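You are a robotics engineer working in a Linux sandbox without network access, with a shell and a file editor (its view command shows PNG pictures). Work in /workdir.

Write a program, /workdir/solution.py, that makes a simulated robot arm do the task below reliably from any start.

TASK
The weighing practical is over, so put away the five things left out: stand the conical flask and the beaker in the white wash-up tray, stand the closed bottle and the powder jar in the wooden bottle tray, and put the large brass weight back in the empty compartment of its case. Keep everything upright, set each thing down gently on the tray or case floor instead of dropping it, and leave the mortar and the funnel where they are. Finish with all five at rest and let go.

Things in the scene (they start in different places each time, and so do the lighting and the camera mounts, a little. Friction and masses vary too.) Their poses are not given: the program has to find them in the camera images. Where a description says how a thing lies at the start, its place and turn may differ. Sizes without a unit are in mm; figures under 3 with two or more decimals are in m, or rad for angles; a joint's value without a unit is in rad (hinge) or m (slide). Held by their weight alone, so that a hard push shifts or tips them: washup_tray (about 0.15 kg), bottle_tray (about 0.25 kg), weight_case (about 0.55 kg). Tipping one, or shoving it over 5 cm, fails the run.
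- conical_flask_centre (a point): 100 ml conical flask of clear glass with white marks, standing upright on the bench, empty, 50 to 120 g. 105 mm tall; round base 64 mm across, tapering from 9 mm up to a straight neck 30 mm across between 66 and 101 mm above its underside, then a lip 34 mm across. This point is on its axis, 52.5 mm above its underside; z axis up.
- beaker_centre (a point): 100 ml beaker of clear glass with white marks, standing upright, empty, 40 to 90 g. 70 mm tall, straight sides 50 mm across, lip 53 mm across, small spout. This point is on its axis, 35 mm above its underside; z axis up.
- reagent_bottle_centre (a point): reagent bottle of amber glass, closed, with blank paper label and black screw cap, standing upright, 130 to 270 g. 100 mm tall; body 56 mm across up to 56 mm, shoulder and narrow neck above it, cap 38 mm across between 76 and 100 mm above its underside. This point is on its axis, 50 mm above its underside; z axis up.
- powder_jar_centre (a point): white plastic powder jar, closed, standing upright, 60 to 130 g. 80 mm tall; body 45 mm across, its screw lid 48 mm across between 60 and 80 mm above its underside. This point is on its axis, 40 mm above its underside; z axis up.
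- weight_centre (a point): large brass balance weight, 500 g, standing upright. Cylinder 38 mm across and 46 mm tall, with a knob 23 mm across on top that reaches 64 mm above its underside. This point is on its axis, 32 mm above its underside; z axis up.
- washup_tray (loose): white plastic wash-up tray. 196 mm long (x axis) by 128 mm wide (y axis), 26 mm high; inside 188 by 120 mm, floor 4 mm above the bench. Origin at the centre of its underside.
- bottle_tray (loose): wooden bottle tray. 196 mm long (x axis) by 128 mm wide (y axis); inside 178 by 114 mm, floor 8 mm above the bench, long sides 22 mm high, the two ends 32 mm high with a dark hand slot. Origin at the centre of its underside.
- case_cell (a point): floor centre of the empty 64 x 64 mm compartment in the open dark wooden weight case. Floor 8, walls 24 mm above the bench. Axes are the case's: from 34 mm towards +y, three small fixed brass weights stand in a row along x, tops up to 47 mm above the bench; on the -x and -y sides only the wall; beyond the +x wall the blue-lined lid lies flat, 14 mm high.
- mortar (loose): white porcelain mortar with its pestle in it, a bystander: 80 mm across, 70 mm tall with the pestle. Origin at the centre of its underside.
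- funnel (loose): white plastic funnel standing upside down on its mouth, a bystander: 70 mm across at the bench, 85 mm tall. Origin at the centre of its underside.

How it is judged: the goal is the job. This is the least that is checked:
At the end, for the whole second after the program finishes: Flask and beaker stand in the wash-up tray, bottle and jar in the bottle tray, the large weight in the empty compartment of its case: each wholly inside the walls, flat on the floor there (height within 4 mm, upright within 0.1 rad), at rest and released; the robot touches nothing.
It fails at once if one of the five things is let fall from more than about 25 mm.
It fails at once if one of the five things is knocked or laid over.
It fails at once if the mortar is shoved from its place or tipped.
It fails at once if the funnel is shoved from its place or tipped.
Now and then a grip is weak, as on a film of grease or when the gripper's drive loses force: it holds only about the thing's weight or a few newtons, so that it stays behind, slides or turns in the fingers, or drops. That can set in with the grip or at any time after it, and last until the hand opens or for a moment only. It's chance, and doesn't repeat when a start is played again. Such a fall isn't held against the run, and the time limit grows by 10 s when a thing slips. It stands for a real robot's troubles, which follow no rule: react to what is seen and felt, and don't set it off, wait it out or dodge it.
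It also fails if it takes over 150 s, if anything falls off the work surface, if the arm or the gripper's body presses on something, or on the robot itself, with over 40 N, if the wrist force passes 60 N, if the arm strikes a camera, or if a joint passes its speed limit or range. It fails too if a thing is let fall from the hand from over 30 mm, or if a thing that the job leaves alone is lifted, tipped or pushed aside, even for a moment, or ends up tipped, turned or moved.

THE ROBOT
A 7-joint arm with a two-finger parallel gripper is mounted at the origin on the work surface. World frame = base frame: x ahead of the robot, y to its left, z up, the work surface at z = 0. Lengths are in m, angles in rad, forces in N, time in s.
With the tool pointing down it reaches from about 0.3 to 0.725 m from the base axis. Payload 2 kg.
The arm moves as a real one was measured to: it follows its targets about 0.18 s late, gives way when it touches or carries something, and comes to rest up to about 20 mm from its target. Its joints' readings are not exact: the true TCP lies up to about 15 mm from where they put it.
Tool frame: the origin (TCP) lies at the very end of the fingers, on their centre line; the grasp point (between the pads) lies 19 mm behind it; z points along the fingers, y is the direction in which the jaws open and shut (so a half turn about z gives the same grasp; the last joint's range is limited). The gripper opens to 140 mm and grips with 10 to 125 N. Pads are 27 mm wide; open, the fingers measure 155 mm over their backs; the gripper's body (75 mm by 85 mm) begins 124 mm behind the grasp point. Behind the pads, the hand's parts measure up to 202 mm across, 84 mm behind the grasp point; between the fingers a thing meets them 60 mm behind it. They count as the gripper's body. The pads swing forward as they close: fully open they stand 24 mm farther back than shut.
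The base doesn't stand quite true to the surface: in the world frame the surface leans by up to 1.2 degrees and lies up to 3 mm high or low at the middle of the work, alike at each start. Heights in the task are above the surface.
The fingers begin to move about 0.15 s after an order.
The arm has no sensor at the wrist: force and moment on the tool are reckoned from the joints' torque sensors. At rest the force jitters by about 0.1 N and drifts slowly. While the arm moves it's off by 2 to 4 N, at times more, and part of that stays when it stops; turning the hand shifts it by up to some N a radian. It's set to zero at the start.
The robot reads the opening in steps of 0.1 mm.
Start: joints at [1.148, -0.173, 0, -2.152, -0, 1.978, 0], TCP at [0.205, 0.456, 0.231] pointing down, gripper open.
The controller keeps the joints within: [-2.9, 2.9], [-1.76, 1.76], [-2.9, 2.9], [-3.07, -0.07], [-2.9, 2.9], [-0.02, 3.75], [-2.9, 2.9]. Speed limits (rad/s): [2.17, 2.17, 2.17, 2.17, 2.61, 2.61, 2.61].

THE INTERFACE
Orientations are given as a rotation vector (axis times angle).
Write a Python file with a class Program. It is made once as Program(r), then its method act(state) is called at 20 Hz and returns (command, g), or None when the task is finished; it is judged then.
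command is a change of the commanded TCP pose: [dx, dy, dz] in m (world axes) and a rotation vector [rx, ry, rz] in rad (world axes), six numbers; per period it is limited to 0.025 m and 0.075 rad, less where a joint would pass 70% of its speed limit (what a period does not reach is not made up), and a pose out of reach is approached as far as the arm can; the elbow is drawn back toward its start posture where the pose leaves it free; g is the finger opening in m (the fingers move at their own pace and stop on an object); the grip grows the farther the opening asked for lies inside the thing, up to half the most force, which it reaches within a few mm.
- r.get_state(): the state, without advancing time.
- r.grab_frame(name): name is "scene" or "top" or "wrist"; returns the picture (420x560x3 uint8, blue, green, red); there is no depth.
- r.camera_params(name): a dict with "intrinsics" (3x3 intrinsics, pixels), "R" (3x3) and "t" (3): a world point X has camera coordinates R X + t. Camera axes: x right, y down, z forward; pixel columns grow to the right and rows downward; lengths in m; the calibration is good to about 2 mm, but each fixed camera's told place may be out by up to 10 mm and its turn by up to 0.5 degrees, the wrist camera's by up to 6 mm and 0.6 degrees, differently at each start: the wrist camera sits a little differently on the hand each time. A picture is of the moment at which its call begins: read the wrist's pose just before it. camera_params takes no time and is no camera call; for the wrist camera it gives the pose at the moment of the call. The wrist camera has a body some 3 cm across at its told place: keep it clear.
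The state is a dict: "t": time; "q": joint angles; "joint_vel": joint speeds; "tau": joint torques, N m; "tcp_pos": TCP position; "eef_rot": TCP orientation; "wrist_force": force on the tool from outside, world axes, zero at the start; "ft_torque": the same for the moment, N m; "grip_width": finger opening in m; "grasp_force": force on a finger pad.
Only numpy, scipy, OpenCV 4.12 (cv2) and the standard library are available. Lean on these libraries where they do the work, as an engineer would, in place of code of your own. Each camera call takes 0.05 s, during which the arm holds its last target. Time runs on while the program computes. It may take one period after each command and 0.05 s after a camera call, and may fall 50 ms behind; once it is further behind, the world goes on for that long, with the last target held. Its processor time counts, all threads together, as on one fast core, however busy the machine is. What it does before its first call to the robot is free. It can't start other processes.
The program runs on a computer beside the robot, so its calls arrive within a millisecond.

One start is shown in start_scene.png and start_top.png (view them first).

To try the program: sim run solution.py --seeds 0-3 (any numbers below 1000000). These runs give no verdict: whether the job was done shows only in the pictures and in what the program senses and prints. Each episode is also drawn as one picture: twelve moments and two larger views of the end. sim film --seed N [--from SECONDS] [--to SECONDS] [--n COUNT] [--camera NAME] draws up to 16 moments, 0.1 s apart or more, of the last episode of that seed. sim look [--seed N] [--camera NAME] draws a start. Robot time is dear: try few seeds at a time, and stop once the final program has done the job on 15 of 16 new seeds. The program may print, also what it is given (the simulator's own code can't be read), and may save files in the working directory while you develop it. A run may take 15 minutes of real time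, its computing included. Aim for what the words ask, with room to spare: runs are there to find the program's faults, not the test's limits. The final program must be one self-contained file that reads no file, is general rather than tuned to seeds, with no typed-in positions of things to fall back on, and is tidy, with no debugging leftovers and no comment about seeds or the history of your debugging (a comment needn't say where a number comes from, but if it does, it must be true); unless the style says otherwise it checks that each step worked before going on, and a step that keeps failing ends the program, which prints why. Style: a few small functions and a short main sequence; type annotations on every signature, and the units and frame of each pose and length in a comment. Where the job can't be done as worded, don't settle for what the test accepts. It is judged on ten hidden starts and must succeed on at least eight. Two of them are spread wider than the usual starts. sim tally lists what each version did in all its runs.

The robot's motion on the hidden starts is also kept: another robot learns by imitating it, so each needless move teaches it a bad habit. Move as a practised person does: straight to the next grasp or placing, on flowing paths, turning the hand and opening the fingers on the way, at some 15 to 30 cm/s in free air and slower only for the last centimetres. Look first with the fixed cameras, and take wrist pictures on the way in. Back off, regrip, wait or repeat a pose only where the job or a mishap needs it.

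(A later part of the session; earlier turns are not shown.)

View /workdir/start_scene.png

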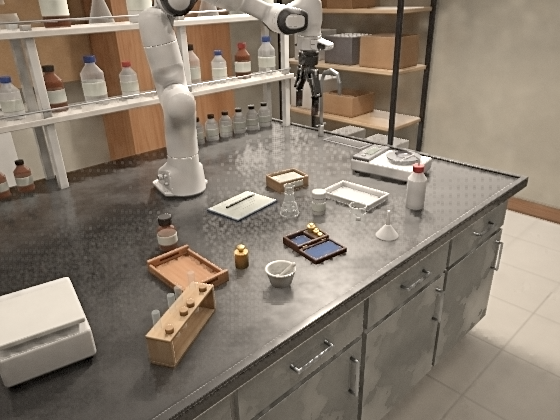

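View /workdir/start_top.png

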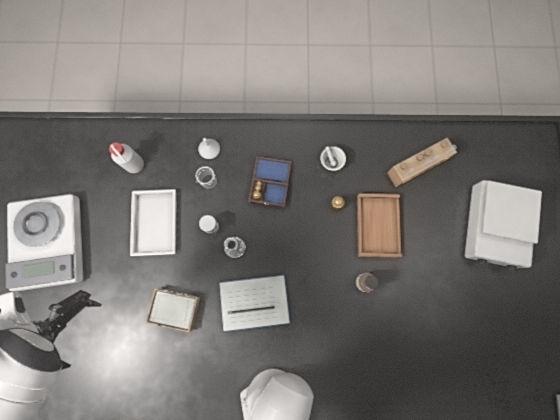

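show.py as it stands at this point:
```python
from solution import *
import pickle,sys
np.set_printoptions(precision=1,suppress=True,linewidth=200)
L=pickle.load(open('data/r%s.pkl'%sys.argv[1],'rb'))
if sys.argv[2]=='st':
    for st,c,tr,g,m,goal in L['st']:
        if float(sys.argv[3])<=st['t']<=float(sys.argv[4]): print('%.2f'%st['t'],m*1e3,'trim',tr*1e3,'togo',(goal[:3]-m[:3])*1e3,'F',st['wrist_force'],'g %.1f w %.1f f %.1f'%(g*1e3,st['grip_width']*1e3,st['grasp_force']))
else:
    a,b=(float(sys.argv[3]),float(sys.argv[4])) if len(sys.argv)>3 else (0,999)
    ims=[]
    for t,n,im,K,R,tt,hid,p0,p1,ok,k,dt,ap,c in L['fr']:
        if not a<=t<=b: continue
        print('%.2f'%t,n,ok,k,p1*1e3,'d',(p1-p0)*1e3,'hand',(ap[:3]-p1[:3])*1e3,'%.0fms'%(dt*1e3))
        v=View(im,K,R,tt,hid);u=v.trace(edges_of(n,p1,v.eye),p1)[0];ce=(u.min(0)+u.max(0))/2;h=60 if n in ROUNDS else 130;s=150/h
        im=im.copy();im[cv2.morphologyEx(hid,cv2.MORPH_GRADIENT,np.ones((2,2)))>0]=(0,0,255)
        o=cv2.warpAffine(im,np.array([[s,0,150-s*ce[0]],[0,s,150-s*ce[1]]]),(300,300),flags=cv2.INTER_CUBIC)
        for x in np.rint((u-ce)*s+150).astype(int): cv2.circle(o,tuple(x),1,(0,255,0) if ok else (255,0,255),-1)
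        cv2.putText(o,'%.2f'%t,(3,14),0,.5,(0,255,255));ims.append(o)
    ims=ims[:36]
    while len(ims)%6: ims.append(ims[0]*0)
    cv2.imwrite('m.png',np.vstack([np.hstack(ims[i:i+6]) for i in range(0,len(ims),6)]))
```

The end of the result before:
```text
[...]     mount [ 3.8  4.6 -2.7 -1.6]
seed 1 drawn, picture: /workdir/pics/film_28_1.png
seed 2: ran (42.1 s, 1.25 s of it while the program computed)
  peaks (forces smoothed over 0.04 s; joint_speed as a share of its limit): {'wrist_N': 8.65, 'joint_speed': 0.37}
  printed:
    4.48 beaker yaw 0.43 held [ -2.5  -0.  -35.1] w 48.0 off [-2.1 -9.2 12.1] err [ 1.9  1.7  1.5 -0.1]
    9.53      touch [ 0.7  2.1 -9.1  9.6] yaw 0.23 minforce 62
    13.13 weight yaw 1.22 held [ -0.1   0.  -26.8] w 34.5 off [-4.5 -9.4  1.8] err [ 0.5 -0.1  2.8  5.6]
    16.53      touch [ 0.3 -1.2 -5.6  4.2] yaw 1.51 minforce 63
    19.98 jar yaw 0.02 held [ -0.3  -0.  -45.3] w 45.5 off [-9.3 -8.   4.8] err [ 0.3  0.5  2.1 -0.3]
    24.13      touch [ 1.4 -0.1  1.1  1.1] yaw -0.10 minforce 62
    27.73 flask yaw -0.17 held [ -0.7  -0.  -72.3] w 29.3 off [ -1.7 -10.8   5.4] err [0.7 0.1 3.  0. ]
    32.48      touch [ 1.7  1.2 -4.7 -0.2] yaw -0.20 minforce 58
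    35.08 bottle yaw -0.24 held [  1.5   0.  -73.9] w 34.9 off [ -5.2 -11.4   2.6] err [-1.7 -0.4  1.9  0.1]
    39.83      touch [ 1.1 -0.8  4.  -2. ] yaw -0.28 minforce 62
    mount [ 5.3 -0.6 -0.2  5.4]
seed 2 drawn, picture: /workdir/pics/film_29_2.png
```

View /workdir/pics/film_29_2.png

```bash
cd /workdir; python3 show.py 2 fr 0 28; python3 show.py 2 st 8.4 9.6; python3 show.py 1 st 20 21.1; cat > traj.py <<'E'
import pickle,sys,cv2,numpy as np
ims=[]
for s in sys.argv[1:]:
    L=pickle.load(open('data/r%s.pkl'%s,'rb'));S=L['st'];t=np.array([x[0]['t'] for x in S]);p=np.array([x[4] for x in S]);w=np.array([x[0]['grip_width'] for x in S]);f=np.array([x[0]['wrist_force'][2] for x in S]);gf=np.array([x[0]['grasp_force'] for x in S])
    v=np.linalg.norm(np.diff(p[:,:3],axis=0),axis=1)/np.maximum(np.diff(t),1e-3);im=np.full((300,1800,3),255,np.uint8)
    for k in range(4): cv2.line(im,(0,290-k*80),(1800,290-k*80),(220,220,220))
    for y,c in((p[:,2],(255,0,0)),(np.r_[0,v],(0,0,255)),(w,(0,160,0)),(f/100+.3,(0,0,0)),(gf/2000,(200,0,200))):
        cv2.polylines(im,[np.c_[t*40,290-y*800].astype(np.int32)],False,c,1,cv2.LINE_AA)
    ims.append(im)
cv2.imwrite('m2.png',np.vstack(ims))
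E
python3 traj.py 0 1 2
```

View /workdir/m.png

View /workdir/m2.png

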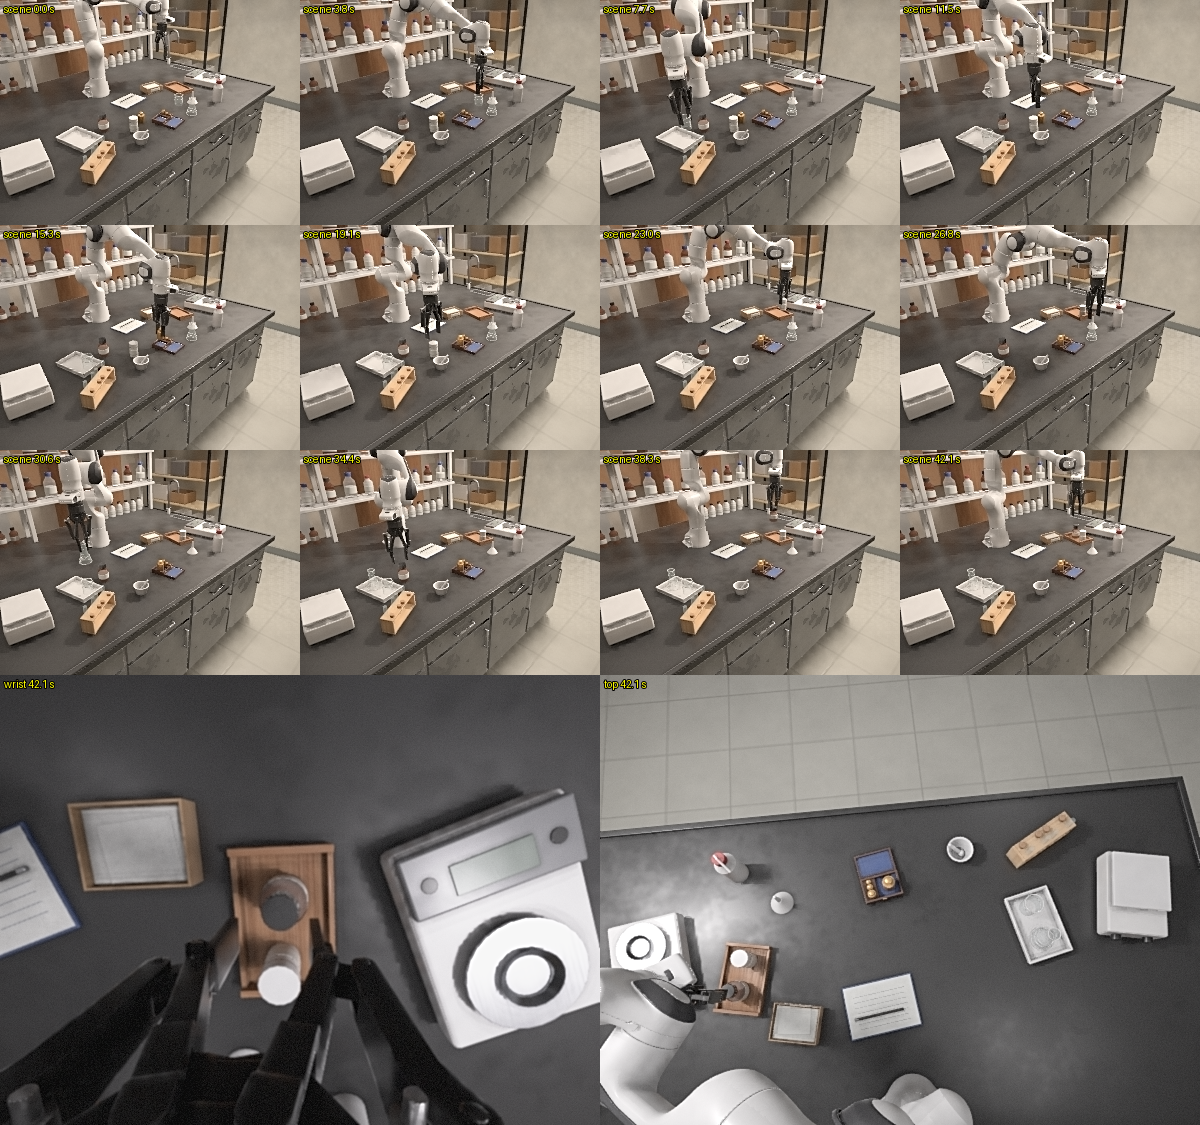

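```text
2.38 beaker True 1 [555.5 240.1  10.2   0. ] d [ -1.  -12.5  10.2   0. ] hand [-233.9  142.9  217.3] 4ms
2.63 beaker True 2 [555.3 240.6  11.1   0. ] d [-0.2  0.5  0.9 -0. ] hand [-184.8  111.5  212.3] 8ms
3.23 beaker True 3 [554.9 242.5  12.9  -0. ] d [-0.3  1.9  1.7 -0. ] hand [-40.3  15.6 116.7] 8ms
3.48 beaker True 4 [554.7 243.1  12.8  -0. ] d [-0.2  0.7 -0.1  0. ] hand [ -9.8   3.7 105.6] 4ms
3.73 beaker True 5 [554.4 243.4  12.1  -0. ] d [-0.3  0.3 -0.6 -0. ] hand [-2.7  4.8 92.8] 8ms
6.58 washup_tray True 1 [ 440.1 -417.4   17.1  178.3] d [-13.6  11.1   4.9 -30.5] hand [ 73.6 259.9 157. ] 14ms
6.83 washup_tray True 1 [ 441.7 -427.9   16.6  178.1] d [  1.7 -10.6  -0.5  -0.2] hand [ 70.2 203.9 159.7] 11ms
7.08 washup_tray True 2 [ 441.3 -430.7   16.7  179.3] d [-0.4 -2.8  0.1  1.1] hand [ 62.  142.8 157.9] 8ms
7.33 washup_tray True 1 [ 449.3 -433.1   16.5  179.8] d [ 8.  -2.3 -0.2  0.5] hand [ 46.7  74.6 150.8] 8ms
7.58 washup_tray True 2 [ 450.  -434.6   16.2  180.9] d [ 0.7 -1.6 -0.3  1.1] hand [ 36.8  32.6 114.9] 12ms
7.83 washup_tray True 1 [ 450.  -427.3   16.4  181.4] d [-0.   7.3  0.2  0.5] hand [48.3 16.5 97.1] 12ms
8.08 washup_tray True 2 [ 450.5 -427.5   17.4  181.5] d [ 0.5 -0.2  1.   0.1] hand [54.3  9.4 97.8] 12ms
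11.43 weight True 1 [542.9 -85.1  10.   -0. ] d [ 0.  -4.2 -7.4 -0. ] hand [-10.7 -39.6 110.4] 8ms
11.68 weight True 2 [543.5 -83.9   5.5   0.1] d [ 0.6  1.2 -4.5  0.1] hand [ -6.9 -11.3 111.5] 4ms
11.93 weight True 3 [543.6 -83.5   3.7   0.1] d [ 0.1  0.5 -1.8 -0. ] hand [ -5.7 -10.6 111.3] 4ms
12.18 weight True 4 [543.7 -82.9   2.8   0.1] d [ 0.1  0.5 -0.9 -0. ] hand [ -5.   -6.8 104.6] 4ms
12.43 weight True 5 [543.7 -82.2   1.8   0.1] d [-0.1  0.7 -0.9 -0. ] hand [-2.8 -2.2 77.2] 4ms
14.28 case True 1 [621.3  -2.6   7.9 154.1] d [  1.7   2.6   6.  -22.2] hand [-21.3 -13.4  95.4] 12ms
14.53 case True 2 [621.   -2.6   8.3 152.4] d [-0.2 -0.   0.5 -1.7] hand [-7. -6. 86.] 12ms
14.78 case True 3 [620.8  -2.4   8.6 152.1] d [-0.2  0.2  0.3 -0.3] hand [-0.1 -4.  92.8] 12ms
15.03 case True 4 [620.6  -2.4   8.5 150.7] d [-0.2 -0.  -0.1 -1.4] hand [ 1.9  1.  94.6] 11ms
17.73 jar True 1 [ 577.9 -174.3    5.3   -0. ] d [-7.2 -0.2 -3.2 -0. ] hand [ 33.9 119.9 118.6] 4ms
17.98 jar True 2 [ 578.2 -174.6    4.9   -0. ] d [ 0.3 -0.3 -0.4 -0. ] hand [ 27.8  96.7 116.6] 8ms
18.23 jar True 3 [ 578.5 -175.2    4.8   -0. ] d [ 0.3 -0.6 -0.1  0. ] hand [ 15.5  69.3 117.3] 8ms
18.48 jar True 4 [ 579.  -175.6    4.7    0.1] d [ 0.5 -0.4 -0.   0.1] hand [  5.4  43.1 119.4] 8ms
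18.73 jar True 5 [ 579.2 -175.8    4.9    0.2] d [ 0.2 -0.2  0.1  0.1] hand [ -1.1  19.4 119.5] 8ms
18.98 jar True 6 [ 579.4 -175.8    4.8    0.1] d [ 0.2  0.  -0.  -0. ] hand [ -4.    7.5 118.6] 4ms
19.23 jar True 7 [ 579.3 -175.3    4.8   -0. ] d [-0.1  0.5 -0.1 -0.1] hand [ -3.6   4.7 101.2] 8ms
21.98 bottle_tray True 1 [ 396.4  442.3    8.8 -205.3] d [ 18.6   0.2   4.  -28.7] hand [  84.1 -256.6  110.5] 13ms
22.23 bottle_tray True 1 [ 396.9  449.6    9.8 -213.7] d [ 0.6  7.4  1.  -8.5] hand [  66.5 -205.5  111.9] 12ms
22.48 bottle_tray True 2 [ 395.3  450.4   10.3 -218.1] d [-1.6  0.8  0.5 -4.3] hand [  71.5 -136.2  114.7] 12ms
22.73 bottle_tray True 3 [ 393.6  450.9   10.5 -221.3] d [-1.7  0.4  0.2 -3.2] hand [ 61.5 -64.6 110.9] 11ms
22.98 bottle_tray True 1 [ 390.9  443.6   10.6 -222.6] d [-2.7 -7.3  0.1 -1.3] hand [ 52.8 -15.4 108.1] 12ms
26.03 flask True 1 [699.4 190.7   9.3  -0.2] d [-4.8 -5.1 -1.3 -0.2] hand [-37.2  38.3 146.3] 8ms
26.28 flask True 2 [698.9 191.2   7.4  -0.2] d [-0.5  0.5 -1.9 -0.1] hand [ -7.   15.2 144.7] 8ms
26.53 flask True 3 [698.8 191.3   6.5  -0.2] d [-0.1  0.1 -0.9 -0. ] hand [ -1.3  11.9 144.2] 8ms
26.78 flask True 4 [698.8 191.3   6.1  -0.2] d [-0.  -0.  -0.5 -0. ] hand [ -0.7   7.9 143.2] 8ms
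27.03 flask True 5 [698.7 191.5   5.4  -0.2] d [-0.1  0.2 -0.7  0.1] hand [ -3.    1.5 122. ] 7ms
8.43 [ 504.2 -418.9   79.2  220.3    1.2    2.6] trim [  6.3  -1.4   4.    6.8   4.  -19.3] togo [ -2.4   0.9 -35.6] F [-0.1 -2.  -0.9] g 39.0 w 47.9 f 61.9
8.48 [ 503.9 -418.    73.   220.9    2.3    3.6] trim [  6.1  -1.5   4.4   6.4   3.5 -20. ] togo [ -2.1   0.  -29.5] F [ 0.3 -2.1 -0.8] g 39.0 w 47.9 f 61.9
8.53 [ 503.7 -417.3   68.   221.3    3.6    4.2] trim [  5.9  -1.8   4.8   6.1   2.8 -20.6] togo [ -1.9  -0.7 -24.4] F [-0.6 -1.9 -1.1] g 39.0 w 47.9 f 61.9
8.58 [ 503.7 -416.8   64.3  221.3    4.8    4.1] trim [  5.7  -2.    5.2   5.8   1.9 -21.1] togo [ -1.8  -1.2 -20.7] F [-1.  -2.2 -2.1] g 39.0 w 47.9 f 61.9
8.63 [ 503.7 -416.5   61.8  221.1    5.8    3.1] trim [  5.5  -2.3   5.4   5.5   1.  -21.3] togo [ -1.9  -1.4 -18.2] F [-0.9 -2.8 -1.2] g 39.0 w 47.9 f 61.9
8.68 [ 503.9 -416.4   60.4  220.6    6.7    1.4] trim [  5.2  -2.4   5.5   5.5   0.1 -21.1] togo [ -2.1  -1.5 -16.9] F [-0.7 -2.5 -1. ] g 39.0 w 47.9 f 61.9
8.73 [ 504.2 -416.5   59.8  219.9    7.4   -0.9] trim [  4.9  -2.6   5.4   5.5  -0.9 -20.5] togo [ -2.4  -1.4 -16.2] F [-1.  -2.4 -1.1] g 39.0 w 47.9 f 61.9
8.78 [ 504.5 -416.8   59.4  219.1    7.8   -3.3] trim [  4.5  -2.6   5.2   5.6  -1.9 -19.5] togo [ -2.7  -1.1 -15.8] F [-0.9 -2.6 -1. ] g 39.0 w 47.9 f 61.9
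8.83 [ 504.9 -417.1   59.   218.3    8.2   -5.6] trim [  4.   -2.6   4.8   5.8  -2.9 -18.4] togo [ -3.1  -0.8 -15.4] F [-0.8 -2.9 -0.2] g 39.0 w 47.9 f 61.9
8.88 [ 505.2 -417.3   58.5  217.6    8.8   -7.8] trim [  3.5  -2.7   4.4   6.1  -4.  -17. ] togo [ -3.4  -0.6 -14.9] F [-0.6 -2.6 -0.5] g 39.0 w 47.9 f 61.9
8.93 [ 505.4 -417.2   57.8  217.1    9.5   -9.7] trim [  3.1  -2.7   4.1   6.4  -5.3 -15.5] togo [ -3.6  -0.7 -14.2] F [-0.2 -2.5 -0.6] g 39.0 w 47.9 f 61.9
8.98 [ 505.4 -417.    56.8  216.7   10.4  -11.2] trim [  2.6  -2.9   3.7   6.7  -6.7 -13.9] togo [ -3.6  -1.  -13.3] F [-0.3 -2.5 -0.5] g 39.0 w 47.9 f 61.9
9.03 [ 505.3 -416.6   55.7  217.    10.9  -12. ] trim [  2.3  -3.2   3.4   6.9  -8.1 -12.3] togo [ -3.5  -1.3 -12.1] F [-0.8 -2.5 -0.9] g 39.0 w 47.9 f 61.9
9.08 [ 504.9 -416.3   54.4  218.1   11.   -11.9] trim [  2.   -3.5   3.1   6.7  -9.4 -11. ] togo [ -3.1  -1.7 -10.8] F [-0.4 -2.1 -0.6] g 39.0 w 47.9 f 61.9
9.13 [ 504.4 -416.    53.1  220.    10.6  -11.3] trim [  1.8  -3.8   2.9   6.2 -10.6  -9.8] togo [-2.6 -1.9 -9.5] F [-0.7 -2.6 -0.5] g 39.0 w 47.9 f 61.9
9.18 [ 503.9 -415.8   51.7  222.1    9.9  -10.3] trim [  1.7  -4.    2.6   5.4 -11.6  -8.8] togo [-2.  -2.1 -8.1] F [-0.6 -2.9 -0.6] g 39.0 w 47.9 f 61.9
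9.23 [ 503.4 -415.7   50.2  224.3    9.1   -9.2] trim [  1.6  -4.3   2.4   4.2 -12.5  -8. ] togo [-1.5 -2.2 -6.6] F [-0.7 -2.8 -0.7] g 39.0 w 47.9 f 61.9
9.28 [ 502.9 -415.7   48.8  226.5    8.3   -8. ] trim [  1.6  -4.6   2.2   2.8 -13.2  -7.4] togo [-1.1 -2.2 -5.2] F [-0.3 -3.  -1. ] g 39.0 w 47.9 f 61.9
9.33 [ 502.6 -415.8   47.5  228.3    7.5   -6.9] trim [  1.6  -4.8   2.    1.3 -13.9  -6.8] togo [0. 0. 0.] F [-0.7 -2.7 -0.9] g 66.0 w 47.9 f 61.9
9.38 [ 502.3 -416.    46.5  229.2    6.7   -5.7] trim [  1.6  -5.    1.9  -0.1 -14.6  -6.3] togo [0.3 0.2 1.1] F [-1.1 -2.4 -0.5] g 66.0 w 47.9 f 61.9
9.43 [ 502.1 -416.2   45.7  229.6    6.    -4.7] trim [  1.6  -5.1   1.7  -1.4 -15.1  -6. ] togo [0.5 0.4 1.8] F [-0.8 -2.4 -0.6] g 66.0 w 47.9 f 61.9
9.48 [ 501.9 -416.2   45.4  231.5    5.2   -3.3] trim [  1.6  -5.3   1.6  -3.  -15.6  -5.8] togo [0.7 0.4 2.1] F [-1.3 -2.5 -0.2] g 66.0 w 47.9 f 61.9
9.53 [ 502.  -416.1   45.3  232.9    4.1   -2.6] trim [  1.6  -5.4   1.6  -4.5 -15.9  -5.7] togo [ 40.9 335.2  72.2] F [-1.2 -3.   0.6] g 66.0 w 57.9 f 0.0
9.58 [ 502.3 -416.    45.2  233.5    3.1   -2.1] trim [  1.6  -5.5   1.8  -5.4 -16.   -5.6] togo [ 40.6 335.1  72.3] F [-1.1 -2.7  0.6] g 66.0 w 65.7 f 0.0
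20.01 [  499.3  -322.8    52.9 -1156.2     6.4    15.1] trim [ -0.7   8.2   8.5 -13.7  10.9 -28.2] togo [  0.8  -3.6 -28.2] F [-6.9  4.5 -5.6] g 24.0 w 34.9 f 63.1
20.06 [  499.   -323.1    48.1 -1156.5     5.8    15.3] trim [ -0.5   7.9   8.9 -12.4  10.3 -30.1] togo [  1.   -3.3 -23.5] F [-8.   4.5 -5.7] g 24.0 w 34.9 f 63.1
20.11 [  498.9  -323.4    44.5 -1156.6     5.6    15. ] trim [ -0.3   7.6   9.4 -11.2   9.6 -32. ] togo [  1.2  -3.  -19.9] F [-7.4  4.7 -6. ] g 24.0 w 34.9 f 63.1
20.16 [  499.   -323.8    42.1 -1156.4     5.4    14.2] trim [ -0.2   7.3   9.7 -10.1   8.9 -33.6] togo [  1.1  -2.6 -17.5] F [-7.3  5.2 -5.7] g 24.0 w 34.9 f 63.1
20.21 [  499.2  -324.3    40.7 -1155.9     5.1    12.6] trim [ -0.1   7.2   9.8  -9.    8.3 -34.8] togo [  0.9  -2.1 -16.1] F [-7.6  4.7 -5.2] g 24.0 w 34.9 f 63.1
20.26 [  499.6  -324.8    40.1 -1155.1     4.7    10.3] trim [ -0.1   7.1   9.7  -8.2   7.8 -35.5] togo [  0.5  -1.6 -15.5] F [-7.8  4.7 -5.3] g 24.0 w 34.9 f 63.1
20.31 [  500.   -325.3    39.9 -1154.3     4.2     7.8] trim [ -0.2   7.1   9.5  -7.4   7.5 -35.8] togo [  0.   -1.1 -15.2] F [-7.7  4.9 -5.4] g 24.0 w 34.9 f 63.1
20.36 [  500.6  -325.7    39.7 -1153.5     3.7     5.2] trim [ -0.4   7.1   9.1  -6.7   7.2 -35.8] togo [ -0.5  -0.7 -15.1] F [-8.2  5.1 -5.4] g 24.0 w 34.9 f 63.1
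20.41 [  501.   -326.1    39.4 -1152.8     3.3     2.8] trim [ -0.6   7.1   8.6  -6.1   6.9 -35.6] togo [ -0.9  -0.3 -14.8] F [-7.6  5.1 -5.3] g 24.0 w 34.9 f 63.1
20.46 [  501.2  -326.2    39.  -1152.1     3.1     0.8] trim [ -0.8   7.1   8.1  -5.6   6.6 -35.3] togo [ -1.2  -0.2 -14.3] F [-7.4  4.8 -5.3] g 24.0 w 34.9 f 63.1
20.51 [  501.3  -326.1    38.3 -1151.6     3.1    -0.8] trim [ -1.    7.1   7.6  -5.1   6.2 -34.9] togo [ -1.2  -0.3 -13.6] F [-7.3  4.7 -5.1] g 24.0 w 34.9 f 63.1
20.56 [  501.2  -325.9    37.3 -1151.1     3.4    -1.8] trim [ -1.1   7.    7.2  -4.6   5.8 -34.5] togo [ -1.1  -0.5 -12.6] F [-7.3  4.3 -4.8] g 24.0 w 34.9 f 63.1
20.61 [  501.   -325.5    36.  -1150.6     3.8    -2.5] trim [ -1.1   6.8   6.8  -4.2   5.2 -34.1] togo [ -0.9  -0.9 -11.4] F [-7.2  4.  -4.6] g 24.0 w 34.9 f 63.1
20.66 [  500.8  -325.1    34.5 -1150.3     4.3    -2.9] trim [ -1.1   6.5   6.4  -3.8   4.6 -33.8] togo [-0.7 -1.3 -9.9] F [-7.   3.3 -4.2] g 24.0 w 34.9 f 63.1
20.71 [  500.6  -324.8    32.8 -1150.      4.8    -3.1] trim [ -1.1   6.3   6.2  -3.4   3.9 -33.4] togo [-0.5 -1.6 -8.2] F [-7.4  3.6 -3.8] g 24.0 w 34.9 f 63.1
20.76 [  500.5  -324.5    31.  -1149.8     5.2    -3.1] trim [ -1.2   6.    6.   -3.    3.2 -33. ] togo [-0.4 -2.  -6.4] F [-7.7  3.3 -3.6] g 24.0 w 34.9 f 63.1
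20.81 [  500.7  -324.3    29.8 -1149.6     5.4    -3.8] trim [ -1.3   5.7   5.8  -2.7   2.5 -32.5] togo [0. 0. 0.] F [-8.7  2.9  2.1] g 52.9 w 34.9 f 64.0
20.86 [  501.2  -324.4    29.8 -1149.5     5.2    -5.3] trim [ -1.5   5.5   5.3  -2.3   2.  -31.6] togo [-0.5  0.  -0.1] F [-7.8  3.3 -2.1] g 52.9 w 34.9 f 63.6
20.91 [  501.4  -324.4    29.8 -1149.7     5.6    -5.9] trim [ -1.7   5.2   4.6  -1.9   1.3 -30.7] togo [-0.7  0.  -0. ] F [-8.3  3.2 -1. ] g 52.9 w 34.9 f 63.6
20.96 [  501.4  -324.3    29.8 -1149.9     6.     -6.2] trim [ -1.9   5.    3.9  -1.5   0.5 -29.9] togo [-0.7 -0.  -0. ] F [-8.3  3.1 -0.7] g 52.9 w 34.9 f 63.6
21.01 [  501.5  -324.2    29.8 -1149.8     6.4    -6.6] trim [ -2.1   4.9   3.5  -1.2  -0.3 -29. ] togo [162.8 116.  112.6] F [-8.   3.5  0.3] g 52.9 w 44.8 f 0.0
21.06 [  502.5  -324.2    30.4 -1149.4     5.8    -8.7] trim [ -2.4   4.8   3.2  -1.3  -1.  -27.7] togo [161.9 116.1 112. ] F [-7.9  2.9  0.6] g 52.9 w 52.5 f 0.0
```

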